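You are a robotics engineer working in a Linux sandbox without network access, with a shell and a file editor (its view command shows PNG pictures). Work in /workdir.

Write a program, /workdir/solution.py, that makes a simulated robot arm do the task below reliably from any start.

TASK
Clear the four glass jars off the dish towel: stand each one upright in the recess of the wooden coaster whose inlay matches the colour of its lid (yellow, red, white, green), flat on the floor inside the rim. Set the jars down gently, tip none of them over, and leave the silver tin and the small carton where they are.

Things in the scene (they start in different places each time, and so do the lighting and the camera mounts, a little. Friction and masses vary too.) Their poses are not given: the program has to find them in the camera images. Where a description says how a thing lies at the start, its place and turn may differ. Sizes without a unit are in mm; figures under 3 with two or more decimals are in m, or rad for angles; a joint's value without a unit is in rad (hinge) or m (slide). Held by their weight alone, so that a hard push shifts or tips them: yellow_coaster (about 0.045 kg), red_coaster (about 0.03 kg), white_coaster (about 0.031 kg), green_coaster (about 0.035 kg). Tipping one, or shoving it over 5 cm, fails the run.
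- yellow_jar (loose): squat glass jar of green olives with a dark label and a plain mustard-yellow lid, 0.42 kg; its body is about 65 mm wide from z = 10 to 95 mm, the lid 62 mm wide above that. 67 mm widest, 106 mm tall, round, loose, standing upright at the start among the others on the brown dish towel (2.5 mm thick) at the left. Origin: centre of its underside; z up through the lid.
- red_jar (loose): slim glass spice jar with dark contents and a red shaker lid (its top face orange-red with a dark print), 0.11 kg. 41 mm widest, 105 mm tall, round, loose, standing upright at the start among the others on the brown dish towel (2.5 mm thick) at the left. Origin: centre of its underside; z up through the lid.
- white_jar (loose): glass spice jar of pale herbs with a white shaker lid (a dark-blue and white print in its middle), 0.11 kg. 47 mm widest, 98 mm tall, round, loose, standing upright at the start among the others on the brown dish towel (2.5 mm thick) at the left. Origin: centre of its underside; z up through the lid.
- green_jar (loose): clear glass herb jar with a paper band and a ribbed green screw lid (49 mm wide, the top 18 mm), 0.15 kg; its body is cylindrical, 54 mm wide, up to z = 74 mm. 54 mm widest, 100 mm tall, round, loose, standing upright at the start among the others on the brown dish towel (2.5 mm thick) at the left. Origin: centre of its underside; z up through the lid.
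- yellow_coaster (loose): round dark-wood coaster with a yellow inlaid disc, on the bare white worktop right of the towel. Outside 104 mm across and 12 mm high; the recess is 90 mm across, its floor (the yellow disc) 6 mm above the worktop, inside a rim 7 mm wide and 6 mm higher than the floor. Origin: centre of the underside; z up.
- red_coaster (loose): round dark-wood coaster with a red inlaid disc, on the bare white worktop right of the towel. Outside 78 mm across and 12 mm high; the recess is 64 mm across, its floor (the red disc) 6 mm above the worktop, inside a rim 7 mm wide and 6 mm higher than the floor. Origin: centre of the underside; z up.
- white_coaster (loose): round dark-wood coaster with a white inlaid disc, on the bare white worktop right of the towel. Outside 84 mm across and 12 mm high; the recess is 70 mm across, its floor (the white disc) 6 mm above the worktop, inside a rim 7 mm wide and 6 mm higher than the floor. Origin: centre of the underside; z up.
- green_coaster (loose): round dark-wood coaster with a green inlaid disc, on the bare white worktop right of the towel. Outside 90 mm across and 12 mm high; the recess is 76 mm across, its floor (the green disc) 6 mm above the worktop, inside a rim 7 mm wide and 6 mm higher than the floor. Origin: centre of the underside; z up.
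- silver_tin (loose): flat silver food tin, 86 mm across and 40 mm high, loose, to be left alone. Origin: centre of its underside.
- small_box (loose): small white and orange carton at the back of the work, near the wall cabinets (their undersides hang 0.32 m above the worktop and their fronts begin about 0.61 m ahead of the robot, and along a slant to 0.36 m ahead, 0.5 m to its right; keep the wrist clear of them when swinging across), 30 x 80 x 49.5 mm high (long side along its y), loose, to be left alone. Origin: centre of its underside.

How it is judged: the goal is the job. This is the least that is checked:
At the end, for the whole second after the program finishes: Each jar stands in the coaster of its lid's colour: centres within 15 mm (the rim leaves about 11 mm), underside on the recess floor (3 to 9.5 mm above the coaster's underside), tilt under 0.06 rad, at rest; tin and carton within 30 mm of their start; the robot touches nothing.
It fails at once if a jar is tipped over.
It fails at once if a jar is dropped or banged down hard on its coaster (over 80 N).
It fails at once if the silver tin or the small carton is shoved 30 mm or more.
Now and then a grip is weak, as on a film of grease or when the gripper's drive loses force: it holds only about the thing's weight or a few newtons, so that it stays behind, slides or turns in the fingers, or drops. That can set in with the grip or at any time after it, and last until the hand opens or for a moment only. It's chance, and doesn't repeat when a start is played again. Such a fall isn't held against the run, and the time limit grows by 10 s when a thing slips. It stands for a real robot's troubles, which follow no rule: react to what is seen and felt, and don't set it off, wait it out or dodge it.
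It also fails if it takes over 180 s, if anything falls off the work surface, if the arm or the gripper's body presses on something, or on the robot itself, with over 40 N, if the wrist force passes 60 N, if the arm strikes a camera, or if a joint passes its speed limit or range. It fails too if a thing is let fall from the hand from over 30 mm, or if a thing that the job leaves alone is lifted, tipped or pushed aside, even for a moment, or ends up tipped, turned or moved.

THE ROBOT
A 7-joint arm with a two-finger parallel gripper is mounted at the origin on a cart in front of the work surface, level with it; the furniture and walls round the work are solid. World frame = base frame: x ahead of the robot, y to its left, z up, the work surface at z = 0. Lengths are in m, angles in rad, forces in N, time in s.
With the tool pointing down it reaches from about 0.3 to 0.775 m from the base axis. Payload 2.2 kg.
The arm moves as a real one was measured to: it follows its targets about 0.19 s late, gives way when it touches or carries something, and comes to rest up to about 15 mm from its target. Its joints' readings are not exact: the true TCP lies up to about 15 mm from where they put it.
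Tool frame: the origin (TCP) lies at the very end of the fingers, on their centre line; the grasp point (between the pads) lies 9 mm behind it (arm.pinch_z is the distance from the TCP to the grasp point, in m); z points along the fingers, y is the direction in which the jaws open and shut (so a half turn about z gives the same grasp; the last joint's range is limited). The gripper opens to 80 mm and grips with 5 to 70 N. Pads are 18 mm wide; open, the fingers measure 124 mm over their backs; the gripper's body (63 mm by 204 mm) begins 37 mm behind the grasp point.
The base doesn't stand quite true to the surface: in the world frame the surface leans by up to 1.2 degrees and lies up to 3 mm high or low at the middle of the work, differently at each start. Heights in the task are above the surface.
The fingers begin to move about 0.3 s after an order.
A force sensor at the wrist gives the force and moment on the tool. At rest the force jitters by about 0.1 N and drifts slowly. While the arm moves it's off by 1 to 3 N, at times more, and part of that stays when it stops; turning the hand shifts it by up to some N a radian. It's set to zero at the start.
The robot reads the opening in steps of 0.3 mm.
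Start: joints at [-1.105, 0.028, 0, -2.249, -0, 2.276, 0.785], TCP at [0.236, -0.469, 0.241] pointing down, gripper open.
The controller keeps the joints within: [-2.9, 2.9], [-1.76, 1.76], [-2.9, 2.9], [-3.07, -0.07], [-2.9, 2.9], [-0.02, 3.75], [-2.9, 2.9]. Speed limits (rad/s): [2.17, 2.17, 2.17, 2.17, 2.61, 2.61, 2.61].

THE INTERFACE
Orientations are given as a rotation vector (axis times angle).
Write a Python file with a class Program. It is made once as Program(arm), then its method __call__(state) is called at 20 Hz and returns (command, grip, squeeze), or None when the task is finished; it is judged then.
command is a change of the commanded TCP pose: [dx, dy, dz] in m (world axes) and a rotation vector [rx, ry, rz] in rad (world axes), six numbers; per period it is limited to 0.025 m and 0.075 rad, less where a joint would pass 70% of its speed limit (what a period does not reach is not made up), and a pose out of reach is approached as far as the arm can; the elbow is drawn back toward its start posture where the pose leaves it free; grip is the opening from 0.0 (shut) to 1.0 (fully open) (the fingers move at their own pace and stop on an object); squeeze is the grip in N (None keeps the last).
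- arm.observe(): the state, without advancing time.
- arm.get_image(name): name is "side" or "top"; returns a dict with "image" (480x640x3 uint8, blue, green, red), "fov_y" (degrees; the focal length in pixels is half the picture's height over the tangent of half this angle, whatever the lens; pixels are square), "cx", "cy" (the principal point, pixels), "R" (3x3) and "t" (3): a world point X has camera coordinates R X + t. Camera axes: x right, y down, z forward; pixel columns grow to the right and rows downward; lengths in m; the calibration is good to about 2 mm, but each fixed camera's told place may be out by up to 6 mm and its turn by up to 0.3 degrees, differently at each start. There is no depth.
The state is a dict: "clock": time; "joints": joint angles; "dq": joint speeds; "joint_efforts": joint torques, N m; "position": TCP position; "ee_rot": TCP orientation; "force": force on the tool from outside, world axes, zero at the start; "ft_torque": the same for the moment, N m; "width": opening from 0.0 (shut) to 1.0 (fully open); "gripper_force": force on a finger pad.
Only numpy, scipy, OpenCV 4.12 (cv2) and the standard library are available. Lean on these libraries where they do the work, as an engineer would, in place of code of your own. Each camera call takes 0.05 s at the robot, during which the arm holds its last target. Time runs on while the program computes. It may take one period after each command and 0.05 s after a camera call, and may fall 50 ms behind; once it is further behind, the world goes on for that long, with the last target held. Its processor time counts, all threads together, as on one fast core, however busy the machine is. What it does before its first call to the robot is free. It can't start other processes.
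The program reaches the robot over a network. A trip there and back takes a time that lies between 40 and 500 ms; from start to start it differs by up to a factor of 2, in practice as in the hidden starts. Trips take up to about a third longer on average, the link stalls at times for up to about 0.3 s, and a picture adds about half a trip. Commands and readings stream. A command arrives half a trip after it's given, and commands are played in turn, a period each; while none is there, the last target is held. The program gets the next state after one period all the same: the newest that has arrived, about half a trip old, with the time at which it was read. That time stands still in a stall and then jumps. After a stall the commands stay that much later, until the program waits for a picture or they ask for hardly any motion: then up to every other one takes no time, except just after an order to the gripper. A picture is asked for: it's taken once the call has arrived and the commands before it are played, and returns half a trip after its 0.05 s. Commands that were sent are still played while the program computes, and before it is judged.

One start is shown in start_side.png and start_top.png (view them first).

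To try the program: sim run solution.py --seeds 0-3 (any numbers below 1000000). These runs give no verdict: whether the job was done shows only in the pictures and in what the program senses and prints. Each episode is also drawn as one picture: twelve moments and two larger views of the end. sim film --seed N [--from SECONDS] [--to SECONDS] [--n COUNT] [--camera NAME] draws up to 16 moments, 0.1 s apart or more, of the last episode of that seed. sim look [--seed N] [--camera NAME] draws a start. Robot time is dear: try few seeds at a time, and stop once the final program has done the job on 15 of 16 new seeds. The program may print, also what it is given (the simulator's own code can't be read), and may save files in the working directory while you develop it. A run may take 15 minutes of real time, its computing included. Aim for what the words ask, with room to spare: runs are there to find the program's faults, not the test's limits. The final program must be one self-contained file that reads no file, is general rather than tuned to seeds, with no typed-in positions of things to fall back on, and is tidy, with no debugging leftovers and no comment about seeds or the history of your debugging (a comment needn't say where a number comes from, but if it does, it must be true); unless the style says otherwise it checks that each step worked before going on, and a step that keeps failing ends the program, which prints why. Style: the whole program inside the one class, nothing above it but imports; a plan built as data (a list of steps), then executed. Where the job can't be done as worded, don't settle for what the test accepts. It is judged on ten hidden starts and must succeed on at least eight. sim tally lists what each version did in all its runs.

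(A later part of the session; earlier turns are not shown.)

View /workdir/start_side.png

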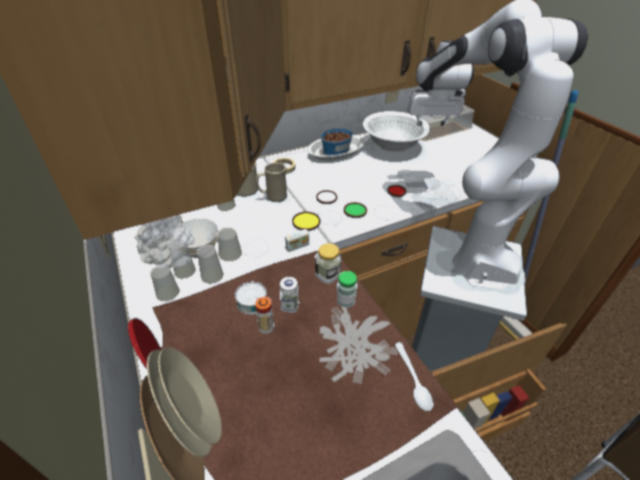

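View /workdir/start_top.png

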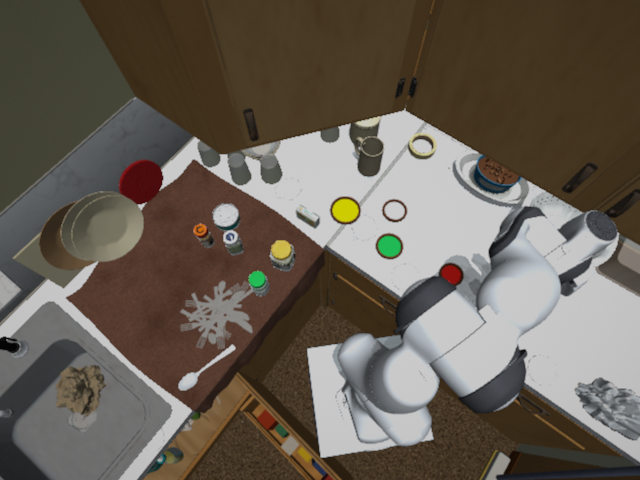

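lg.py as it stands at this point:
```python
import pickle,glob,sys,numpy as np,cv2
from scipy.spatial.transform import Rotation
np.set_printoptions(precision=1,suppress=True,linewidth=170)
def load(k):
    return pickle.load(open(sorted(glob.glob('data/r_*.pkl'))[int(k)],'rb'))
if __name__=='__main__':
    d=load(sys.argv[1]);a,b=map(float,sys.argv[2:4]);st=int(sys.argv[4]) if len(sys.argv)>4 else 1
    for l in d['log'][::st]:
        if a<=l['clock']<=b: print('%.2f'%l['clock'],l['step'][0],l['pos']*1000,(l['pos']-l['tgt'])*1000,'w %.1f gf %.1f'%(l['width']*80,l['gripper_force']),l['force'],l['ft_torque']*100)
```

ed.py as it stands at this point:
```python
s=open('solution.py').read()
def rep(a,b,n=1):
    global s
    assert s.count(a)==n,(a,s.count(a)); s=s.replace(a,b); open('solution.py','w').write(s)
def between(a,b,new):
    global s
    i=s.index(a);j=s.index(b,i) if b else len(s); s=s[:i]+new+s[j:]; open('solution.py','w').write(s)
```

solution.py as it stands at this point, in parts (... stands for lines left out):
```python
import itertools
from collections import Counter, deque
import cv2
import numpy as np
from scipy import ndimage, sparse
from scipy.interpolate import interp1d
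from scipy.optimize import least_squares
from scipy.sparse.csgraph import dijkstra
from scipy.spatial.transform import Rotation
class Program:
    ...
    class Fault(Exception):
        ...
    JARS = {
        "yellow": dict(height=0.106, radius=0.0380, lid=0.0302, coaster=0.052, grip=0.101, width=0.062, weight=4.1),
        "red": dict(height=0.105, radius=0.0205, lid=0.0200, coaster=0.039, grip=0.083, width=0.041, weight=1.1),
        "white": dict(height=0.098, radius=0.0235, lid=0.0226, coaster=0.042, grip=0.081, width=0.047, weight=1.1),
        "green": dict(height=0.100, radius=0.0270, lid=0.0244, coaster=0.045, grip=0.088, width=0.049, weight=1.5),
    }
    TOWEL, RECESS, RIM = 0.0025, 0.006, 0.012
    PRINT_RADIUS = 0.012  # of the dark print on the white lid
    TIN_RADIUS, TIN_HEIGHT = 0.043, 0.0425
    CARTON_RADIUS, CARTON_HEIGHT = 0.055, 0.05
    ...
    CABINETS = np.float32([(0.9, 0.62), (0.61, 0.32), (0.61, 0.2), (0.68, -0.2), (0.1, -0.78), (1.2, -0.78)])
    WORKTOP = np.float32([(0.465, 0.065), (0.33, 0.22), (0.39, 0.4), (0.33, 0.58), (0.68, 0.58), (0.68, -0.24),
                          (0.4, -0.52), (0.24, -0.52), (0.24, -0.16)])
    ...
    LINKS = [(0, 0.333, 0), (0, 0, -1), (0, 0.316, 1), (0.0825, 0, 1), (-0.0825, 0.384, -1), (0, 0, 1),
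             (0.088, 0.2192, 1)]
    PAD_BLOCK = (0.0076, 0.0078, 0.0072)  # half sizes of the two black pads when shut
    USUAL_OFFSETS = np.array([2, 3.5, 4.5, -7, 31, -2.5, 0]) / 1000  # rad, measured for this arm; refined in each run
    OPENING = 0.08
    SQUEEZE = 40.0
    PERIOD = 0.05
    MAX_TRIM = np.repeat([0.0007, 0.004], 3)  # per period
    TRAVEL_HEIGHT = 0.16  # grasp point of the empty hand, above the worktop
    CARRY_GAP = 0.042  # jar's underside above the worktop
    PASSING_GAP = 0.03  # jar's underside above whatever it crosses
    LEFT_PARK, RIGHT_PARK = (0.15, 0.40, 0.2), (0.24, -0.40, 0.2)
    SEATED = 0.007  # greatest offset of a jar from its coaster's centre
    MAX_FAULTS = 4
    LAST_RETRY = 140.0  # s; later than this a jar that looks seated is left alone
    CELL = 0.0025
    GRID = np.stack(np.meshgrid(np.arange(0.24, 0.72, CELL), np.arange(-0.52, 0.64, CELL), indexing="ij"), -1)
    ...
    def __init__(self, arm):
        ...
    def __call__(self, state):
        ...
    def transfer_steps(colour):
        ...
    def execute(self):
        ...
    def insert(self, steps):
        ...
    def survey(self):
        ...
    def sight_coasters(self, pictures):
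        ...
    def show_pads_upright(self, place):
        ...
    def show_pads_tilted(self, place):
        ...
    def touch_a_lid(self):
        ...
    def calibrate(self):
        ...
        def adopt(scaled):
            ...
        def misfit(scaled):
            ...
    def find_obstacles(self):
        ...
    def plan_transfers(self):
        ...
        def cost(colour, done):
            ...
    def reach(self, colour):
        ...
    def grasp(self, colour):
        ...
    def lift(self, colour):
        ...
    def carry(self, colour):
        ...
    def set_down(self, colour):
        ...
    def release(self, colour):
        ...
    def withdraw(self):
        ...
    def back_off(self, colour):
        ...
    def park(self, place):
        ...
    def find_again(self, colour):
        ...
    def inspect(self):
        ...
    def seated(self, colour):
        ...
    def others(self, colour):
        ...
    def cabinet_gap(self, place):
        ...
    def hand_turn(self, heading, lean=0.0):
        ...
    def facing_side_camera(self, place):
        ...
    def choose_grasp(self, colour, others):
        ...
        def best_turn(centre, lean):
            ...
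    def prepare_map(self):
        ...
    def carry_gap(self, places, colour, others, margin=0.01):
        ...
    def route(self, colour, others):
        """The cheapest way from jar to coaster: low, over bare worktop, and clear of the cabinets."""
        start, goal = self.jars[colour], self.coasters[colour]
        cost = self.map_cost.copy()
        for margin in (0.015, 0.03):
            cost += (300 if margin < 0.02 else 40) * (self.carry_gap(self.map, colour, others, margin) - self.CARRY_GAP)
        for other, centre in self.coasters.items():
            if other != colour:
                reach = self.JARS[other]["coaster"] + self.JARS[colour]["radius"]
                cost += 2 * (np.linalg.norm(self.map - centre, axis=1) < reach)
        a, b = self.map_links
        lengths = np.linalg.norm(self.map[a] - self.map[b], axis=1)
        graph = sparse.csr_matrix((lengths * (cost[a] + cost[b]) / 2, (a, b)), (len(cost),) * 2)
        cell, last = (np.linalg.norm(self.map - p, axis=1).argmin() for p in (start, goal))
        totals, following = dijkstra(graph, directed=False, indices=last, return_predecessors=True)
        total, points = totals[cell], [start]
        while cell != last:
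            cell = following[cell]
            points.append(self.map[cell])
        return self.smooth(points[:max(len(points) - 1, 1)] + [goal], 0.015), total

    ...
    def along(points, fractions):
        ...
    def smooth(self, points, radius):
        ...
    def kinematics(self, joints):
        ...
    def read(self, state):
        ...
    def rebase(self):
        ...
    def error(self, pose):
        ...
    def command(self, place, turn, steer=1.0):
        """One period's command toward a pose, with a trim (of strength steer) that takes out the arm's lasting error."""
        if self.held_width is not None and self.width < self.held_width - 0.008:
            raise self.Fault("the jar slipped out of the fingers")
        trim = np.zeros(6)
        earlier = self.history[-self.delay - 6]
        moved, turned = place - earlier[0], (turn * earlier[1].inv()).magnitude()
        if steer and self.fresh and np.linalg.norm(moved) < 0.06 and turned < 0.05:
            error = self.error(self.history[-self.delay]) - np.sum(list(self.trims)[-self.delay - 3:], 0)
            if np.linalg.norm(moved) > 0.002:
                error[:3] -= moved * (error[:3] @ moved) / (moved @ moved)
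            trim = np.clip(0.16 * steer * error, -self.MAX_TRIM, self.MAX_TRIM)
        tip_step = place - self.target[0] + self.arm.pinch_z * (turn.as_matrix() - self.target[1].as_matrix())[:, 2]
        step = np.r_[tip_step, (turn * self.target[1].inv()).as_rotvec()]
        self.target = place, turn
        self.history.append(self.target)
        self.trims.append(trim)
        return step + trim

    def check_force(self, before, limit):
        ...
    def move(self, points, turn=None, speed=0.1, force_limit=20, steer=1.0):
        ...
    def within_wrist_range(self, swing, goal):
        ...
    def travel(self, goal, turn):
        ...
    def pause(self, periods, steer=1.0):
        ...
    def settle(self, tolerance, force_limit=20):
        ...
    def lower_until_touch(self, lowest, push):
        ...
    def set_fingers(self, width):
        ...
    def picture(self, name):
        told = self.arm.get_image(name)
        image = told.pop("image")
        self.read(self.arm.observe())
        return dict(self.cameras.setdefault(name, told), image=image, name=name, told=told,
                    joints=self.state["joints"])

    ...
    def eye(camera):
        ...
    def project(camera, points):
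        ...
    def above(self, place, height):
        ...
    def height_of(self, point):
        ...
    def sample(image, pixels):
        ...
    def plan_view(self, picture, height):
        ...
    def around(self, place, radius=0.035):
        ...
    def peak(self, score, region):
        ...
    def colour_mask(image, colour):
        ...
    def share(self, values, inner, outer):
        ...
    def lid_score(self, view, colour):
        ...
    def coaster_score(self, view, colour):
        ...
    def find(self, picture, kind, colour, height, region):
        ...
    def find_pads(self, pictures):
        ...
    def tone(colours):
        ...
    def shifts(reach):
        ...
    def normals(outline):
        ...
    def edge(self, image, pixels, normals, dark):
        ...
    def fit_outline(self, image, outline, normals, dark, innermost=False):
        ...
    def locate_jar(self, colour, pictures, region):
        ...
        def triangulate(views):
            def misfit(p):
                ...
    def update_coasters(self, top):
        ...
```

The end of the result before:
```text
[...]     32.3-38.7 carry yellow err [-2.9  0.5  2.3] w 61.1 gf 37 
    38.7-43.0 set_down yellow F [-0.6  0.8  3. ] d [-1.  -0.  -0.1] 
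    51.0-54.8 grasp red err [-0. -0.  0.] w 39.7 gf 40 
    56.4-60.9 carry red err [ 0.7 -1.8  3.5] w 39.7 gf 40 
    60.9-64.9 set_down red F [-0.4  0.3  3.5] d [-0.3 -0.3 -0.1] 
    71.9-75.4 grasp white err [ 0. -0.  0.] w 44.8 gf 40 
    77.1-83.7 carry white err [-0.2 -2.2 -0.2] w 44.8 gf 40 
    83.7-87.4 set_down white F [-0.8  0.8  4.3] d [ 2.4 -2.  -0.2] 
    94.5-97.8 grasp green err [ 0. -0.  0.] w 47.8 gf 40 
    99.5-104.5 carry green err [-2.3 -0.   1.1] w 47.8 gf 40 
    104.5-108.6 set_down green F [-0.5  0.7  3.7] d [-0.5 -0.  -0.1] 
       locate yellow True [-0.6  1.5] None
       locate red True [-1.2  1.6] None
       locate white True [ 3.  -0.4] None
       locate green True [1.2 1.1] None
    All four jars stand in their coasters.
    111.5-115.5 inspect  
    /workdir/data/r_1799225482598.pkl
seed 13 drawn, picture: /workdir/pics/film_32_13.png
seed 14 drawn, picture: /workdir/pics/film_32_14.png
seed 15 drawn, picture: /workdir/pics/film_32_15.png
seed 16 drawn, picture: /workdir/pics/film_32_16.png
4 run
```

```bash
cd /workdir; python3 lg.py -1 89.5 100.5 8; sed -n 1,420p solution.py
```

View /workdir/pics/film_32_14.png

```text
89.58 grasp [508.9 429.4  86.7] [0.2 0.  0.7] w 43.7 gf 0.0 [ 0.1  0.  -0.1] [-21.1  29.7   0.4]
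89.97 lift [509.1 429.2  86.6] [ 0.1 -0.2 -3.8] w 41.0 gf 2.4 [ 0.  -0.1 -0.1] [-20.7  29.   -0.3]
90.38 lift [509.1 429.2  86.6] [  0.2  -0.1 -29.3] w 41.0 gf 2.3 [ 0.3 -0.1 -0.2] [-24.3  29.2  -0.8]
90.78 lift [512.4 432.5  92.2] [  3.4   3.2 -42.3] w 40.2 gf 40.0 [-0.  -0.3 -1.6] [-25.2  34.1  -0.9]
91.18 lift [516.5 436.3 117. ] [  7.5   7.  -17.8] w 40.2 gf 40.0 [-0.2 -0.  -1.1] [-27.1  35.9  -0.7]
91.58 carry [516.2 436.1 127. ] [11.5 11.3  0.7] w 40.2 gf 40.0 [ 0.2 -0.3 -1.3] [-26.2  35.4  -0.4]
91.98 carry [514.9 434.7 125.3] [24.4 71.9 -1.5] w 40.2 gf 40.0 [ 0.2 -0.1 -0.9] [-24.7  33.1   0.1]
92.38 carry [499.  404.7 116.6] [  8.4 109.6 -10.8] w 40.2 gf 40.0 [-0.   0.4 -1.7] [-15.3  35.3   1. ]
92.75 carry [495.7 340.1 120.1] [  5.2 112.7  -7.8] w 40.2 gf 40.0 [-0.7 -0.3 -1.4] [-15.4  32.7  -1.9]
93.17 carry [495.  266.7 120.6] [  4.5 107.   -7.8] w 40.2 gf 40.0 [ 0.5 -0.9 -1.7] [-11.2  34.6   0.1]
93.58 carry [494.2 198.6 121.6] [  2.3 106.6  -7.4] w 40.2 gf 40.0 [ 0.2 -0.4 -0.6] [-7.8 35.7 -0.9]
93.97 carry [493.6 131.9 122.6] [-20.1 103.1  -6.8] w 40.2 gf 40.0 [ 0.7 -0.1 -1.3] [-3.9 36.1 -2. ]
94.38 carry [498.5  63.7 124.4] [-47.4  93.2  -5.2] w 40.2 gf 40.0 [ 0.3 -0.2 -0.7] [-0.1 33.4 -0.5]
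94.78 carry [523.8   5.5 133.6] [-80.7  56.    4. ] w 40.2 gf 40.0 [ 0.6  0.5 -0.7] [ 4.9 37.1  0.7]
95.17 carry [557.7 -45.4 134.2] [-61.4   8.3   4.6] w 40.2 gf 40.0 [-0.2 -1.  -0.6] [-3.7 46.5 -2.7]
95.56 carry [608.2 -49.9 133.3] [-10.9   4.    3.7] w 40.2 gf 40.0 [ 1.2  0.2 -0.8] [ 8.5 33.   0.5]
95.98 carry [614.4 -51.6 128.8] [-4.7  2.3 -0.8] w 40.2 gf 40.0 [ 0.   0.2 -0.9] [ 7.9 40.3 -1.5]
96.38 carry [615.4 -51.5 127.9] [-3.7  2.4 -1.6] w 40.2 gf 40.0 [ 0.2 -0.4 -1.1] [ 7.4 40.1 -0.2]
96.78 set_down [618.  -52.9 129.6] [-1.1  0.9  0. ] w 40.2 gf 40.0 [ 0.2  0.  -1.1] [ 7.7 40.5 -0.7]
97.16 set_down [619.1 -54.  129.6] [ 0.  -0.1  8. ] w 40.2 gf 40.0 [ 0.5 -0.1 -1.2] [ 6.3 40.2 -0.9]
97.58 set_down [618.4 -53.9 126.6] [-0.6 -0.1 13.1] w 40.2 gf 40.0 [-0.  -0.1 -1.3] [ 7.3 39.4  0.5]
97.95 set_down [617.2 -54.  119.1] [-1.9 -0.1 13.6] w 40.2 gf 40.0 [ 0.3 -0.1 -1.2] [ 7.2 38.2 -0.7]
98.38 set_down [616.3 -54.  111. ] [-2.8 -0.1 10.7] w 40.2 gf 40.0 [ 0.2 -0.1 -1.3] [ 7.3 37.1 -0.3]
98.78 set_down [617.3 -54.2 104. ] [-1.8 -0.3  8.5] w 40.2 gf 40.0 [ 0.2 -0.1 -1.4] [ 8.2 36.7 -0.4]
99.17 set_down [618.8 -54.4  99.6] [-0.2 -0.5  8.8] w 40.2 gf 40.0 [-0.1  0.1 -1.1] [ 7.8 36.3  0.2]
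99.58 set_down [620.7 -54.5  97.8] [ 1.7 -0.7 11.9] w 40.2 gf 40.0 [-0.6 -0.   2. ] [ 8.2 40.4 -1. ]
99.97 back_off [622.2 -54.7  97.7] [ 0.6 -0.1 -0. ] w 40.2 gf 40.0 [-1.   0.2  3.8] [ 9.2 41.5 -0.1]
100.38 back_off [622.7 -54.7  97.7] [ 1.1 -0.1 -0. ] w 40.2 gf 40.0 [-0.7 -0.2  3.2] [ 7.4 43.9 -0.8]
import itertools
from collections import Counter, deque

import cv2
import numpy as np
from scipy import ndimage, sparse
from scipy.interpolate import interp1d
from scipy.optimize import least_squares
from scipy.sparse.csgraph import dijkstra
from scipy.spatial.transform import Rotation


class Program:
    """Stands four jars in the coasters of their lids' colours.

    The lids, the coasters and the robot's own finger pads are found in both cameras, and one fit
    makes cameras, joint readings and worktop agree. Each jar is then gripped from above, carried
    low along a planned route and lowered until the wrist feels the coaster. Lengths are in m.
    """

    class Fault(Exception):
        """A step did not have its intended result."""

    # radius: widest; lid, coaster: outer radii; grip: height of the grasp point; width: jar's width there.
    # The yellow jar's body is a rounded square, 76 mm over its corners, so it is held by its round lid.
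    JARS = {
        "yellow": dict(height=0.106, radius=0.0380, lid=0.0302, coaster=0.052, grip=0.101, width=0.062, weight=4.1),
        "red": dict(height=0.105, radius=0.0205, lid=0.0200, coaster=0.039, grip=0.083, width=0.041, weight=1.1),
        "white": dict(height=0.098, radius=0.0235, lid=0.0226, coaster=0.042, grip=0.081, width=0.047, weight=1.1),
        "green": dict(height=0.100, radius=0.0270, lid=0.0244, coaster=0.045, grip=0.088, width=0.049, weight=1.5),
    }
    TOWEL, RECESS, RIM = 0.0025, 0.006, 0.012
    PRINT_RADIUS = 0.012  # of the dark print on the white lid
    TIN_RADIUS, TIN_HEIGHT = 0.043, 0.0425
    CARTON_RADIUS, CARTON_HEIGHT = 0.055, 0.05

    # Fixed furniture in plan: the wall cabinets with their handles, and the worktop's usable part.
    CABINETS = np.float32([(0.9, 0.62), (0.61, 0.32), (0.61, 0.2), (0.68, -0.2), (0.1, -0.78), (1.2, -0.78)])
    WORKTOP = np.float32([(0.465, 0.065), (0.33, 0.22), (0.39, 0.4), (0.33, 0.58), (0.68, 0.58), (0.68, -0.24),
                          (0.4, -0.52), (0.24, -0.52), (0.24, -0.16)])

    # Modified Denavit-Hartenberg rows (a, d, twist in quarter turns); the last one ends at the TCP.
    LINKS = [(0, 0.333, 0), (0, 0, -1), (0, 0.316, 1), (0.0825, 0, 1), (-0.0825, 0.384, -1), (0, 0, 1),
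             (0.088, 0.2192, 1)]
    PAD_BLOCK = (0.0076, 0.0078, 0.0072)  # half sizes of the two black pads when shut
    USUAL_OFFSETS = np.array([2, 3.5, 4.5, -7, 31, -2.5, 0]) / 1000  # rad, measured for this arm; refined in each run
    OPENING = 0.08
    SQUEEZE = 40.0
    PERIOD = 0.05
    MAX_TRIM = np.repeat([0.0007, 0.004], 3)  # per period

    TRAVEL_HEIGHT = 0.16  # grasp point of the empty hand, above the worktop
    CARRY_GAP = 0.042  # jar's underside above the worktop
    PASSING_GAP = 0.03  # jar's underside above whatever it crosses
    LEFT_PARK, RIGHT_PARK = (0.15, 0.40, 0.2), (0.24, -0.40, 0.2)
    SEATED = 0.007  # greatest offset of a jar from its coaster's centre
    MAX_FAULTS = 4
    LAST_RETRY = 140.0  # s; later than this a jar that looks seated is left alone

    CELL = 0.0025
    GRID = np.stack(np.meshgrid(np.arange(0.24, 0.72, CELL), np.arange(-0.52, 0.64, CELL), indexing="ij"), -1)

    # ------------------------------------------------------------------ plan

    def __init__(self, arm):
        self.arm = arm
        self.plan = deque([
            ("survey",),
            ("show_pads_upright", (0.43, -0.22, 0.11)),
            ("show_pads_tilted", (0.44, -0.14, 0.16)),
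            ("show_pads_tilted", (0.50, 0.06, 0.18)),
            ("show_pads_tilted", (0.47, 0.24, 0.22)),
            ("calibrate",),
            ("touch_a_lid",),
            ("calibrate",),
            ("find_obstacles",),
            ("plan_transfers",),
            ("inspect",),
        ])
        self.faults = Counter()
        self.cameras, self.survey_pictures, self.pad_pictures = {}, [], []
        self.joint_offsets, self.plane = self.USUAL_OFFSETS, np.zeros(3)
        self.sightings, self.pad_sightings, self.touches = [], [], []
        self.jars, self.coasters = {}, {}  # colour: centre in plan
        self.floors = dict.fromkeys(self.JARS, self.TOWEL)  # colour: height of what the jar stands on
        self.low_obstacles = []  # (centre, radius, height)
        self.grasps = {}
        self.grip, self.held_width, self.load = 1.0, None, np.zeros(3)
        self.delay = 10  # periods from a command to the reading that shows it
        self.state = self.target = None
        self.fresh = True  # false while the link stalls
        self.history, self.trims = deque(maxlen=40), deque([np.zeros(6)] * 40, maxlen=40)
        self.prepare_map()
        self.commands = self.execute()

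    def __call__(self, state):
        self.fresh = self.state is None or state["clock"] > self.state["clock"]
        self.read(state)
        command = next(self.commands, None)
        return None if command is None else (command, self.grip, self.SQUEEZE)

    @staticmethod
    def transfer_steps(colour):
        return [(name, colour) for name in ("reach", "grasp", "lift", "carry", "set_down", "release")]

    def execute(self):
        """Runs the plan. A failed transfer is begun again from a fresh look; other failures end the program."""
        self.rebase()
        while self.plan:
            step = self.plan.popleft()
            try:
                yield from getattr(self, step[0])(*step[1:]) or ()
            except self.Fault as fault:
                print(f"{self.state['clock']:.0f} s, {' '.join(map(str, step))}: {fault}")
                self.faults[step] += 1
                colour = step[-1]
                if step not in self.transfer_steps(colour) or self.faults[step] >= self.MAX_FAULTS:
                    print("Stopping: the job is not done.")
                    return
                while self.plan[0] in self.transfer_steps(colour):
                    self.plan.popleft()
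                self.insert([("back_off", colour), ("find_again", colour)])

    def insert(self, steps):
        self.plan.extendleft(reversed(steps))

    # ------------------------------------------------------------------ steps: survey and calibration

    def survey(self):
        self.grip = 0.0
        began = self.state["clock"]
        top, side = self.picture("top"), self.picture("side")
        self.delay = int(np.clip(((self.state["clock"] - began) / 2 + 0.15) / self.PERIOD, 6, 20))
        self.survey_pictures += [top, side]
        for colour, jar in self.JARS.items():
            height = self.TOWEL + jar["height"]
            lid = self.find(top, "lid", colour, height, self.GRID[..., 1] > 0.05)
            if lid is None or lid["score"] < 0.5:
                raise self.Fault(f"the {colour} jar is not to be seen")
            self.jars[colour] = lid["place"]
            self.sightings += filter(None, [lid, self.find(side, "lid", colour, height, self.around(lid["place"]))])
        self.sight_coasters([top, side])

    def sight_coasters(self, pictures):
        for colour, picture in itertools.product(self.JARS, pictures):
            region = self.around(self.coasters[colour]) if colour in self.coasters else self.GRID[..., 1] < 0.2
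            seen = self.find(picture, "coaster", colour, self.RECESS, region)
            if seen and seen["score"] > 0.7 and seen["quality"] > 0.75:
                self.coasters.setdefault(colour, seen["place"])
                self.sightings.append(seen)

    def show_pads_upright(self, place):
        yield from self.move([place], self.facing_side_camera(place), 0.3)
        yield from self.pause(self.delay + 2)
        self.pad_pictures.append(self.picture("side"))

    def show_pads_tilted(self, place):
        """Holds the hand so that both cameras look at the pads from between the fingers."""
        side, top = (self.eye(self.cameras[name]) - place for name in ("side", "top"))
        jaws = np.cross(top, side)
        jaws /= np.linalg.norm(jaws)
        fingers = Rotation.from_rotvec(-0.85 * jaws).apply(-top / np.linalg.norm(top))
        yield from self.move([place], Rotation.from_matrix(np.c_[np.cross(jaws, fingers), jaws, fingers]), 0.3)
        yield from self.pause(self.delay + 2)
        self.pad_pictures += [self.picture("side"), self.picture("top")]

    def touch_a_lid(self):
        """Feels the height of one lid with the shut fingers, and looks at them there."""
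        middle = np.mean(list(self.jars.values()), 0)
        colour = min(("yellow", "white", "green"), key=lambda c: (
            np.linalg.norm(self.jars[c] - middle) + 10 * max(0.09 - self.cabinet_gap(self.jars[c]), 0)))
        height = self.TOWEL + self.JARS[colour]["height"]
        lid = self.above(self.jars[colour], height + self.arm.pinch_z)
        yield from self.move([lid + (0, 0, 0.04)], self.facing_side_camera(lid), 0.25)
        yield from self.move([lid + (0, 0, 0.016)], speed=0.06)
        yield from self.settle(0.003)
        self.pad_pictures.append(self.picture("side"))
        if not (yield from self.lower_until_touch(lid[2] - 0.012, 2.5)):
            raise self.Fault(f"the {colour} lid is not where the cameras put it")
        self.pad_pictures.append(self.picture("side"))
        self.touches.append((self.state["joints"], height))
        self.survey_pictures.append(self.picture("top"))
        yield from self.move([lid + (0, 0, 0.03)], speed=0.08)
        self.grip = 1.0
        self.sight_coasters(self.survey_pictures[-1:])

    def calibrate(self):
        """Fits camera poses, joint offsets, the worktop's plane and the things' places to all sightings."""
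        self.pad_sightings = [sighting for name in ("side", "top")
                              for sighting in self.find_pads([p for p in self.pad_pictures if p["name"] == name])]
        things = [("lid", c) for c in self.jars] + [("coaster", c) for c in self.coasters]
        guess = np.array([*self.jars.values(), *self.coasters.values()])
        spread = np.r_[np.tile([0.004] * 3 + [0.003] * 3, 2), [0.003] * 4 + [0.005] * 3, 0.002, 0.012, 0.012, [0.1] * guess.size]
        told = {picture["name"]: picture["told"] for picture in self.survey_pictures}
        seen = self.sightings + self.pad_sightings
        which = [things.index(s["thing"]) for s in self.sightings]
        heights = np.array([s["height"] for s in self.sightings])
        joints = np.array([s["joints"] for s in self.pad_sightings] + [q for q, _ in self.touches])
        pixels, weights = np.array([s["pixel"] for s in seen]), np.array([s["weight"] for s in seen])
        from_top = np.array([[s["camera"] == "top"] for s in seen])
        pads = len(self.pad_sightings)

        def adopt(scaled):
            values = scaled * spread
            for name, change in zip(("side", "top"), values[:12].reshape(2, 6)):
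                turn = Rotation.from_rotvec(change[3:]).as_matrix() @ told[name]["R"]
                self.cameras[name] = dict(told[name], R=turn, t=-turn @ (self.eye(told[name]) + change[:3]))
            self.joint_offsets, self.plane = self.USUAL_OFFSETS + values[12:19], values[19:22]
            return guess + values[22:].reshape(-1, 2)

        def misfit(scaled):
            places = adopt(scaled)
            hand, turn = self.kinematics(joints)
            points = np.vstack([self.above(places[which], heights), hand[:pads]])
            predicted = np.where(from_top, *(self.project(self.cameras[name], points) for name in ("top", "side")))
            tips = hand[pads:] + self.arm.pinch_z * turn[pads:, :, 2]
            felt = self.height_of(tips) - [height for _, height in self.touches]
            return np.r_[np.einsum("nij,nj->ni", weights, predicted - pixels).ravel(), felt / 0.0007, scaled]

        if pads < 4:
            raise self.Fault("the finger pads were seen too seldom")
        fit = least_squares(misfit, np.zeros(len(spread)), loss="soft_l1", f_scale=1.5, x_scale="jac", ftol=1e-4)
        errors = np.linalg.norm(fit.fun[:2 * len(seen)].reshape(-1, 2), axis=1)
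        if np.median(errors[-pads:]) > 4:
            raise self.Fault("the cameras and the joint readings cannot be made to agree")
        for (kind, colour), place in zip(things, adopt(fit.x)):
            (self.jars if kind == "lid" else self.coasters)[colour] = place
        self.rebase()

    def find_obstacles(self):
        top = dict(self.survey_pictures[0], **self.cameras["top"])
        pale = self.colour_mask(self.plan_view(top, self.TIN_HEIGHT), "white")
        score = self.share(pale, 0, self.TIN_RADIUS) - self.share(pale, self.TIN_RADIUS + 0.004, self.TIN_RADIUS + 0.015)
        tin, tin_score = self.peak(score, self.GRID[..., 1] > 0.15)

        # The carton is the only finely coloured patch on the bare worktop.
        view = self.plan_view(top, 0.03).astype(np.float32)
        tint = cv2.GaussianBlur(view[..., 1] - view[..., 0], (0, 0), 0.7)
        bare = self.share(self.colour_mask(view.astype(np.uint8), "towel"), 0, 0.012) < 0.3
        bare &= self.GRID[..., 0] < self.WORKTOP[:, 0].max()
        for centre in [*self.coasters.values(), *self.jars.values()]:
            bare &= ~self.around(centre, 0.065)
        detail = np.minimum(np.abs(tint - cv2.GaussianBlur(tint, (0, 0), 2)), 10) * bare
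        score = self.share(detail, 0, 0.04)
        carton, carton_score = self.peak(score, (self.GRID[..., 0] > 0.5) & (np.abs(self.GRID[..., 1]) < 0.3))
        self.low_obstacles = [(tin, self.TIN_RADIUS if tin_score > 0.5 else np.inf, self.TIN_HEIGHT),
                              (carton, self.CARTON_RADIUS if carton_score > 0.5 else np.inf, self.CARTON_HEIGHT)]

    def plan_transfers(self):
        """Orders the jars so that the grasps have the most room and the routes stay lowest."""
        missing = set(self.JARS) - set(self.coasters)
        if missing:
            raise self.Fault(f"no coaster seen for {sorted(missing)}")
        costs = {}

        def cost(colour, done):
            if (colour, done) not in costs:
                others = {c: (self.coasters if c in done else self.jars)[c] for c in self.JARS if c != colour}
                costs[colour, done] = self.choose_grasp(colour, others)["cost"] + self.route(colour, others)[1]
            return costs[colour, done]

        order = min(itertools.permutations(self.JARS),
                    key=lambda order: sum(cost(c, frozenset(order[:i])) for i, c in enumerate(order)))
        self.insert([step for colour in order for step in self.transfer_steps(colour)])

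    # ------------------------------------------------------------------ steps: one jar's transfer

    def reach(self, colour):
        grasp = self.grasps[colour] = self.choose_grasp(colour, self.others(colour))
        self.grip = 1.0
        yield from self.travel(self.above(self.jars[colour], self.TRAVEL_HEIGHT), grasp["pick"])
        yield from self.pause(2)
        tallest = self.floors[colour] + max(jar["height"] for jar in self.JARS.values())
        yield from self.move([self.above(self.jars[colour], tallest + 0.02)], speed=0.06)
        yield from self.settle(0.002)

    def grasp(self, colour):
        jar, grasp, centre = self.JARS[colour], self.grasps[colour], self.jars[colour]
        yield from self.move([self.above(centre, self.floors[colour] + grasp["height"])], speed=0.04, force_limit=5)
        yield from self.settle(0.0012, force_limit=5)
        for attempt in range(3):
            if attempt:
                print(f"{self.state['clock']:.0f} s: the grip on the {colour} jar is weak, gripping again")
                yield from self.set_fingers(jar["width"] + 0.014)
            yield from self.set_fingers(0)
            if abs(self.width - jar["width"]) > 0.008:
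                raise self.Fault(f"the fingers closed to {self.width * 1000:.0f} mm")
            if self.state["gripper_force"] > 0.78 * self.SQUEEZE:
                break
        else:
            raise self.Fault("the grip stays weak")
        self.held_width = self.width
        # The jar's base in the hand's frame; the jaws have centred it between them.
        self.load = self.turn.inv().apply(self.above(centre, self.floors[colour]) - self.position) * (1, 0, 1)
        grasp["height"] = self.height_of(self.position) - self.floors[colour]
        self.rebase()

    def lift(self, colour):
        """Lifts until a jar that stayed behind would be clear of the fingers, and waits to feel that it came."""
        yield from self.move([self.target[0] + (0, 0, self.CARRY_GAP + 0.006)], speed=0.07)
        yield from self.pause(self.delay, steer=0)

    def carry(self, colour):
        grasp, others = self.grasps[colour], self.others(colour)
        path = self.route(colour, others)[0]
        step = np.linalg.norm(path[1] - path[0])
        gaps = ndimage.maximum_filter1d(self.carry_gap(path, colour, others), 2 * int(0.03 / step) + 1)
        index = np.arange(len(path))
        gaps = np.max(gaps - step * np.abs(index[:, None] - index), 1)
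        points = self.above(path, gaps + grasp["height"])
        hover = self.above(path[-1], self.RECESS) - grasp["place"].apply(self.load)
        hover[2] += self.CARRY_GAP - self.RECESS
        if gaps[0] > self.CARRY_GAP + 0.01:
            yield from self.move(points[:1], speed=0.1)
        yield from self.move(points, grasp["place"], 0.17)
        if gaps[-1] > self.CARRY_GAP + 0.01:
            yield from self.pause(4)
        yield from self.move([hover], speed=0.07, force_limit=6)
        yield from self.settle(0.003)

    def set_down(self, colour):
        seat = self.above(self.coasters[colour], self.RECESS + self.grasps[colour]["height"])[2]
        if not (yield from self.lower_until_touch(seat - 0.007, self.JARS[colour]["weight"] + 1.5)):
            raise self.Fault("the coaster's floor was not felt")
        if 0.0035 < self.position[2] - seat < 0.009:  # earlier still, the jar has slid down in the fingers
            raise self.Fault("the jar may be standing on the rim")
        self.jars[colour], self.floors[colour] = self.coasters[colour], self.RECESS

    def release(self, colour):
        self.held_width = None
        yield from self.set_fingers(self.JARS[colour]["width"] + 0.03)
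        if self.width < self.grip * self.OPENING - 0.003:
            raise self.Fault("the fingers did not open")
        yield from self.withdraw()

    def withdraw(self):
        rise = self.TRAVEL_HEIGHT - self.height_of(self.target[0])
        if rise > 0:
            yield from self.move([self.target[0] + (0, 0, rise)], speed=0.07)
            yield from self.pause(3)

    # ------------------------------------------------------------------ steps: checking and recovery

    def back_off(self, colour):
        """Gets the hand clear, first putting down whatever it still holds."""
        held_width, self.held_width = self.held_width, None
        yield from self.pause(self.delay, steer=0)
        lifted = self.height_of(self.position) > self.grasps[colour]["height"] + self.RIM + 0.004
        if held_width and self.width > held_width - 0.008 and lifted:
            ground = self.above(self.position[:2], self.grasps[colour]["height"])[2]
            yield from self.lower_until_touch(ground - 0.004, self.JARS[colour]["weight"] + 1.5)
        if self.width > 0.02:
            yield from self.set_fingers(self.OPENING)
        yield from self.withdraw()

    def park(self, place):
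        yield from self.travel(self.above(place[:2], place[2]), self.hand_turn(np.arctan2(place[1], place[0])))
        yield from self.pause(self.delay // 2)
        return self.picture("top"), self.picture("side")

    def find_again(self, colour):
        """Looks for a jar that is not where it should be, and plans its transfer anew."""
        parks = [self.LEFT_PARK, self.RIGHT_PARK]
        for place in parks if self.position[1] < 0.1 else parks[::-1]:
            pictures = yield from self.park(place)
            self.update_coasters(pictures[0])
            if self.locate_jar(colour, pictures, True):
                if not self.seated(colour) or self.state["clock"] < self.LAST_RETRY:
                    self.insert(self.transfer_steps(colour))
                return
        raise self.Fault("the jar is not to be seen standing")

    def inspect(self):
        """Checks from the cameras that every jar stands in its coaster, and has a stray one put right."""
        pictures = yield from self.park(self.LEFT_PARK)
        for colour, coaster in self.coasters.items():
            found = self.locate_jar(colour, pictures, self.around(coaster))
            if found and self.seated(colour):
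                continue
            self.faults["inspect", colour] += 1
            if self.faults["inspect", colour] > 2 or self.state["clock"] > self.LAST_RETRY:
                raise self.Fault(f"the {colour} jar is not seen seated in its coaster")
            print(f"{self.state['clock']:.0f} s: the {colour} jar is not seen seated, putting it right")
            self.insert([("find_again", colour), ("inspect",)])
            return
        print("All four jars stand in their coasters.")

    def seated(self, colour):
        return np.linalg.norm(self.jars[colour] - self.coasters[colour]) < self.SEATED

    # ------------------------------------------------------------------ grasp and route planning

    def others(self, colour):
        return {c: place for c, place in self.jars.items() if c != colour}

    def cabinet_gap(self, place):
        return -cv2.pointPolygonTest(self.CABINETS, (float(place[0]), float(place[1])), True)

    def hand_turn(self, heading, lean=0.0):
        """Fingers toward the worktop, leaning toward the heading; the jaws open across it."""
        slope = Rotation.from_rotvec((self.plane[2], -self.plane[1], 0))
        return slope * Rotation.from_euler("ZYX", np.stack(np.broadcast_arrays(heading, -lean, np.pi), -1))

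    def facing_side_camera(self, place):
        away = place - self.eye(self.cameras["side"])
        wrist_limit = np.arctan2(place[1], place[0]) - 1.9
        return self.hand_turn(max(np.arctan2(away[1], away[0]), wrist_limit))

    def choose_grasp(self, colour, others):
        """Hand orientations for both ends that keep the fingers from other jars and the wrist from the cabinets."""
        swings = np.linspace(-1.6, 1.6, 33)

        def best_turn(centre, lean):
            turns = self.hand_turn(np.arctan2(centre[1], centre[0]) + swings, lean)
            jaws, fingers = turns.as_matrix()[:, :2, 1], turns.as_matrix()[:, :2, 2]
            cost = 0.05 * swings ** 2
            cost += [(max(0.07 - self.cabinet_gap(p), 0) / 0.02) ** 2 for p in centre - 0.18 * fingers]
            for side in (-1, 1):
                cost += [(max(-self.cabinet_gap(p), 0) / 0.03) ** 2 for p in centre + side * 0.1 * jaws]
                for other, place in others.items():
```

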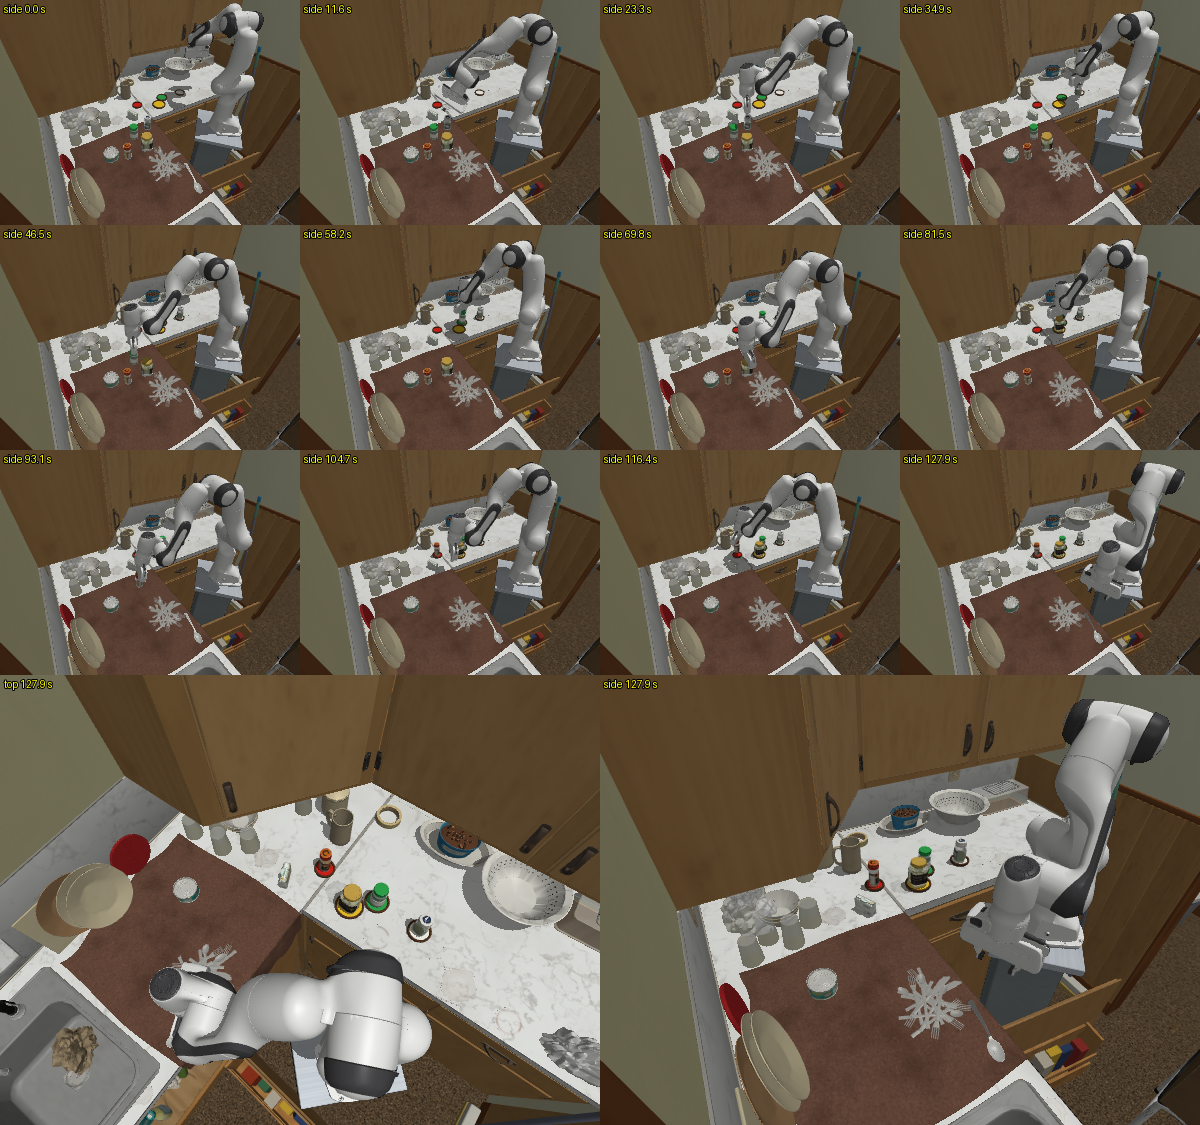

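```bash
cd /workdir; python3 - <<'E'
from ed import *
rep('''[colour] = place
        self.rebase()
''','''[colour] = place
''')
rep('''        self.pad_pictures.append(self.picture("side"))
        self.touches.append((self.state["joints"], height))
        self.survey_pictures.append(self.picture("top"))
''','''        self.touches.append((self.state["joints"], height))
        self.pad_pictures.append(self.picture("side"))
        top = self.picture("top")
''')
rep("self.sight_coasters(self.survey_pictures[-1:])","self.sight_coasters([top])")
rep('''        began = self.state["clock"]
''','')
rep('''        self.delay = int(np.clip(((self.state["clock"] - began) / 2 + 0.15) / self.PERIOD, 6, 20))
''','')
rep('''        told = self.arm.get_image(name)
        image = told.pop("image")
        self.read(self.arm.observe())
''','''        """Takes a picture; the time it takes also measures the link's delay."""
        began = self.state["clock"]
        told = self.arm.get_image(name)
        image = told.pop("image")
        self.read(self.arm.observe())
        self.picture_times.append(self.state["clock"] - began)
        self.delay = int(np.clip((np.median(self.picture_times) + 0.13) / self.PERIOD, 6, 20))
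''')
rep("        self.state = self.target = None\n","        self.picture_times = []\n        self.state = self.target = None\n")
rep("step = np.linalg.norm(path[1] - path[0])","step = max(np.linalg.norm(path[1] - path[0]), 1e-4)")
rep('''        print("All four jars stand in their coasters.")''','''        offsets = (f"{c} {np.linalg.norm(self.jars[c] - self.coasters[c]) * 1000:.1f}" for c in self.JARS)
        print(f"All four jars stand in their coasters; mm off centre: {', '.join(offsets)}.")''')
rep('''        spread = np.r_[np.tile([0.004] * 3 + [0.003] * 3, 2), [0.003] * 4 + [0.005] * 3, 0.002, 0.012, 0.012, [0.1] * guess.size]
''','''        spread = np.r_[np.tile([0.004] * 3 + [0.003] * 3, 2),  # each camera's place and turn
                       [0.003] * 4 + [0.005] * 3,  # joint offsets
                       0.002, 0.012, 0.012,  # worktop's height and slopes
                       [0.1] * guess.size]
''')
rep('''        score = self.share(pale, 0, self.TIN_RADIUS) - self.share(pale, self.TIN_RADIUS + 0.004, self.TIN_RADIUS + 0.015)
''','''        radius = self.TIN_RADIUS
        score = self.share(pale, 0, radius) - self.share(pale, radius + 0.004, radius + 0.015)
''')
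rep('''    def find_obstacles(self):
''','''    def find_obstacles(self):
        """Finds the tin and the carton; one that is not seen clearly is taken to be everywhere."""
''')
rep('''                for other, place in others.items():
                    for reach, size, wanted, scale in ((0.051, 0.015, 0.025, 0.01), (0.08, 0.03, 0.005, 0.08)):
                        gap = np.linalg.norm(centre + side * reach * jaws - place, axis=1) - size - self.JARS[other]["radius"]
                        cost += (np.maximum(wanted - gap, 0) / scale) ** 2
''','''                for (other, place), (reach, room, scale) in itertools.product(others.items(), (finger, body_end)):
                    gap = np.linalg.norm(centre + side * reach * jaws - place, axis=1) - self.JARS[other]["radius"]
                    cost += (np.maximum(room - gap, 0) / scale) ** 2
''')
rep('''1.6, 33)
''','''1.6, 33)
        # Distance from the hand's axis, room wanted there, and the shortfall that costs 1.
        finger, body_end = (0.051, 0.04, 0.01), (0.08, 0.035, 0.08)
''')
rep('''        """One period's command toward a pose, with a trim (of strength steer) that takes out the arm's lasting error."""''','''        """One period's command toward a pose, plus a trim, scaled by steer, against the arm's lasting error."""''')
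rep('''        for margin in (0.015, 0.03):
            cost += (300 if margin < 0.02 else 40) * (''','''        for margin, price in ((0.015, 300), (0.03, 40)):
            cost += price * (''')
E
awk 'length>120{print FILENAME":"FNR}' solution.py; grep -n 'dbg\|seed' solution.py; sed -n '420,$p' solution.py | head -190; sim run solution.py --seeds 100-103
```

```text
            turns = self.hand_turn(np.arctan2(centre[1], centre[0]) + swings, lean)
            jaws, fingers = turns.as_matrix()[:, :2, 1], turns.as_matrix()[:, :2, 2]
            cost = 0.05 * swings ** 2
            cost += [(max(0.07 - self.cabinet_gap(p), 0) / 0.02) ** 2 for p in centre - 0.18 * fingers]
            for side in (-1, 1):
                cost += [(max(-self.cabinet_gap(p), 0) / 0.03) ** 2 for p in centre + side * 0.1 * jaws]
                for (other, place), (reach, room, scale) in itertools.product(others.items(), (finger, body_end)):
                    gap = np.linalg.norm(centre + side * reach * jaws - place, axis=1) - self.JARS[other]["radius"]
                    cost += (np.maximum(room - gap, 0) / scale) ** 2
            return turns[int(cost.argmin())], cost.min()

        options = []
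        for lean in (0.0, 0.12, 0.24):
            (pick, pick_cost), (place, place_cost) = (best_turn(p[colour], lean) for p in (self.jars, self.coasters))
            options.append(dict(pick=pick, place=place, cost=pick_cost + place_cost + 2 * lean,
                                height=max(self.JARS[colour]["grip"], 0.081 + 0.025 * lean)))
        return min(options, key=lambda option: option["cost"])

    def prepare_map(self):
        self.map = self.GRID[::4, ::4].reshape(-1, 2)
        cells = np.arange(len(self.map)).reshape(self.GRID[::4, ::4].shape[:2])
        pairs = [(cells[:-1], cells[1:]), (cells[:, :-1], cells[:, 1:]),
                 (cells[:-1, :-1], cells[1:, 1:]), (cells[:-1, 1:], cells[1:, :-1])]
        self.map_links = np.hstack([np.stack([a.ravel(), b.ravel()]) for a, b in pairs])
        self.map_shape = cells.shape
        inside = np.array([cv2.pointPolygonTest(self.WORKTOP, tuple(p), True) for p in self.map])
        cabinets = np.array([self.cabinet_gap(p) for p in self.map])
        self.map_cost = 1 + 6 * np.clip((0.04 - inside) / 0.04, 0, 1) + (np.maximum(0.1 - cabinets, 0) / 0.01) ** 2

    def carry_gap(self, places, colour, others, margin=0.01):
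        """How high the carried jar's underside has to be above the worktop at each place."""
        radius = self.JARS[colour]["radius"] + margin
        discs = [(centre, size, height + self.PASSING_GAP) for centre, size, height in self.low_obstacles]
        for other, centre in others.items():
            jar = self.JARS[other]
            top = self.RECESS + jar["height"]
            fingertips = self.JARS[colour]["grip"] - self.arm.pinch_z
            discs += [(centre, jar["radius"], top + self.PASSING_GAP - 0.008),
                      (centre, jar["radius"] + 0.024, top + 0.012 - fingertips)]
        gap = np.full(len(places), self.CARRY_GAP)
        for centre, size, height in discs:
            gap = np.maximum(gap, height * (np.linalg.norm(places - centre, axis=1) < size + radius))
        return gap

    def route(self, colour, others):
        """The cheapest way from jar to coaster: low, over bare worktop, and clear of the cabinets."""
        start, goal = self.jars[colour], self.coasters[colour]
        cost = self.map_cost.copy()
        for margin, price in ((0.015, 300), (0.03, 40)):
            cost += price * (self.carry_gap(self.map, colour, others, margin) - self.CARRY_GAP)
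        for other, centre in self.coasters.items():
            if other != colour:
                reach = self.JARS[other]["coaster"] + self.JARS[colour]["radius"]
                cost += 2 * (np.linalg.norm(self.map - centre, axis=1) < reach)
        a, b = self.map_links
        lengths = np.linalg.norm(self.map[a] - self.map[b], axis=1)
        graph = sparse.csr_matrix((lengths * (cost[a] + cost[b]) / 2, (a, b)), (len(cost),) * 2)
        cell, last = (np.linalg.norm(self.map - p, axis=1).argmin() for p in (start, goal))
        totals, following = dijkstra(graph, directed=False, indices=last, return_predecessors=True)
        total, points = totals[cell], [start]
        while cell != last:
            cell = following[cell]
            points.append(self.map[cell])
        return self.smooth(points[:max(len(points) - 1, 1)] + [goal], 0.015), total

    @staticmethod
    def along(points, fractions):
        """Points at the given fractions of a polyline's length, and that length."""
        points = np.asarray(points, float)
        run = np.r_[0, np.cumsum(np.linalg.norm(np.diff(points, axis=0), axis=1) + 1e-9)]
        return interp1d(run / run[-1], points, axis=0)(np.clip(fractions, 0, 1)), run[-1]

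    def smooth(self, points, radius):
        """Rounds a polyline's corners and keeps its ends."""
        even, length = self.along(points, np.linspace(0, 1, 120))
        mirrored = np.pad(even, ((119, 119), (0, 0)), "reflect", reflect_type="odd")
        return ndimage.gaussian_filter1d(mirrored, min(119 * radius / length, 25), axis=0)[119:-119]

    # ------------------------------------------------------------------ motion

    def kinematics(self, joints):
        """Grasp points and hand orientations for rows of joint readings."""
        angles = np.atleast_2d(joints) + self.joint_offsets - (0, 0, 0, 0, 0, 0, np.pi / 4)
        twists = np.broadcast_to([quarter * np.pi / 2 for *_, quarter in self.LINKS], angles.shape)
        links = Rotation.from_euler("XZ", np.c_[twists.ravel(), angles.ravel()]).as_matrix().reshape(-1, 7, 3, 3)
        place, turn = 0, np.eye(3)
        for i, (a, d, _) in enumerate(self.LINKS):
            place = place + a * turn[..., 0]
            turn = turn @ links[:, i]
            place = place + d * turn[..., 2]
        return place - self.arm.pinch_z * turn[..., 2], turn

    def read(self, state):
        self.state = state
        place, turn = self.kinematics(state["joints"])
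        self.position, self.turn = place[0], Rotation.from_matrix(turn[0])
        self.width = state["width"] * self.OPENING

    def rebase(self):
        """Takes the hand's present pose as the one asked for, without moving it."""
        self.read(self.state)
        self.target = self.position, self.turn
        self.history.extend([self.target] * self.history.maxlen)
        self.trims.extend([np.zeros(6)] * self.trims.maxlen)

    def error(self, pose):
        """From the hand's pose to the given one; while a jar is held, its base is what counts."""
        point = self.load if self.held_width else np.zeros(3)
        shift = pose[0] + pose[1].apply(point) - self.position - self.turn.apply(point)
        return np.r_[shift, (pose[1] * self.turn.inv()).as_rotvec()]

    def command(self, place, turn, steer=1.0):
        """One period's command toward a pose, plus a trim, scaled by steer, against the arm's lasting error."""
        if self.held_width is not None and self.width < self.held_width - 0.008:
            raise self.Fault("the jar slipped out of the fingers")
        trim = np.zeros(6)
        earlier = self.history[-self.delay - 6]
        moved, turned = place - earlier[0], (turn * earlier[1].inv()).magnitude()
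        if steer and self.fresh and np.linalg.norm(moved) < 0.06 and turned < 0.05:
            error = self.error(self.history[-self.delay]) - np.sum(list(self.trims)[-self.delay - 3:], 0)
            if np.linalg.norm(moved) > 0.002:
                error[:3] -= moved * (error[:3] @ moved) / (moved @ moved)
            trim = np.clip(0.16 * steer * error, -self.MAX_TRIM, self.MAX_TRIM)
        tip_step = place - self.target[0] + self.arm.pinch_z * (turn.as_matrix() - self.target[1].as_matrix())[:, 2]
        step = np.r_[tip_step, (turn * self.target[1].inv()).as_rotvec()]
        self.target = place, turn
        self.history.append(self.target)
        self.trims.append(trim)
        return step + trim

    def check_force(self, before, limit):
        if np.linalg.norm(self.state["force"] - before) > limit:
            raise self.Fault("the hand met something")

    def move(self, points, turn=None, speed=0.1, force_limit=20, steer=1.0):
        """Follows a polyline with gentle start and stop, turning the hand evenly on the way."""
        points, start_turn = [self.target[0], *points], self.target[1]
        swing = np.zeros(3) if turn is None else (turn * start_turn.inv()).as_rotvec()
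        if np.linalg.norm(swing) > 2:
            swing = self.within_wrist_range(swing, points[-1])
        cruise = max(self.along(points, 0)[1] / speed, np.linalg.norm(swing) / 0.7) / self.PERIOD
        ramp = np.hanning(int(np.clip(cruise, 4, 10)) + 2)[1:-1]
        pace = np.convolve(np.ones(int(cruise) + 1), ramp)
        fractions = np.cumsum(pace) / pace.sum()
        before = self.state["force"]
        for place, fraction in zip(self.along(points, fractions)[0], fractions):
            self.check_force(before, force_limit)
            yield self.command(place, Rotation.from_rotvec(fraction * swing) * start_turn, steer)

    def within_wrist_range(self, swing, goal):
        """The same turn, taken the other way round if the last joint would otherwise pass its range."""
        sweep = np.arctan2(goal[1], goal[0]) - np.arctan2(self.position[1], self.position[0])
        if abs(self.state["joints"][6] + sweep - swing[2]) < 2.8:
            return swing
        return swing * (1 - 2 * np.pi / np.linalg.norm(swing))

    def travel(self, goal, turn):
        """Takes the empty hand across, keeping away from the base and the cabinets."""
        line = np.linspace(self.target[0], goal, 12)
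        for point in line:
            point[:2] *= max(0.36 / np.linalg.norm(point[:2]), 1)
            while self.cabinet_gap(point) < 0.1:
                point[:2] *= 0.99
        yield from self.move(self.smooth([self.target[0], *line, goal], 0.015), turn, 0.32)

    def pause(self, periods, steer=1.0):
        for _ in range(periods):
            yield self.command(*self.target, steer)

    def settle(self, tolerance, force_limit=20):
        """Waits until the hand rests at its target; heights may be out by twice the tolerance."""
        before, calm = self.state["force"], 0
        for period in range(self.delay + 70):
            error = self.error(self.target)
            miss = max(np.linalg.norm(error[:2]), abs(error[2]) / 2, np.linalg.norm(error[3:5]) / 15)
            calm = calm + 1 if miss < tolerance else 0
            if calm >= 3 and period >= self.delay - 2:
                return
            self.check_force(before, force_limit)
            yield self.command(*self.target)
        if miss > tolerance + 0.003:
            raise self.Fault(f"the hand stays {miss * 1000:.0f} mm from its target")

    def lower_until_touch(self, lowest, push):
        """Creeps down until the wrist feels the given push; says whether it did before the lowest height."""
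        forces = []
        for _ in range(3):
            forces.append(self.state["force"][2])
            yield self.command(*self.target)
        free = np.mean(forces)
seed 100: ran (115.32 s, 1.47 s of it while the program computed)
  peaks (forces smoothed over 0.04 s; joint_speed as a share of its limit): {'wrist_N': 6.44, 'joint_speed': 0.65}
  printed:
    All four jars stand in their coasters; mm off centre: yellow 3.0, red 3.9, white 1.4, green 4.0.
seed 101: ran (114.92 s, 1.5 s of it while the program computed)
  peaks (forces smoothed over 0.04 s; joint_speed as a share of its limit): {'wrist_N': 7.0, 'joint_speed': 0.66}
  printed:
    All four jars stand in their coasters; mm off centre: yellow 0.7, red 1.6, white 0.9, green 2.5.
seed 102: ran (110.84 s, 1.93 s of it while the program computed)
  peaks (forces smoothed over 0.04 s; joint_speed as a share of its limit): {'wrist_N': 6.34, 'joint_speed': 0.68}
  printed:
    All four jars stand in their coasters; mm off centre: yellow 1.5, red 1.1, white 1.3, green 1.4.
seed 103: ran (105.9 s, 1.62 s of it while the program computed)
  peaks (forces smoothed over 0.04 s; joint_speed as a share of its limit): {'wrist_N': 5.95, 'joint_speed': 0.69}
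  printed:
    All four jars stand in their coasters; mm off centre: yellow 4.6, red 1.7, white 1.4, green 1.5.
seed 100 drawn, picture: /workdir/pics/film_36_100.png
seed 101 drawn, picture: /workdir/pics/film_36_101.png
seed 102 drawn, picture: /workdir/pics/film_36_102.png
seed 103 drawn, picture: /workdir/pics/film_36_103.png
4 run
```

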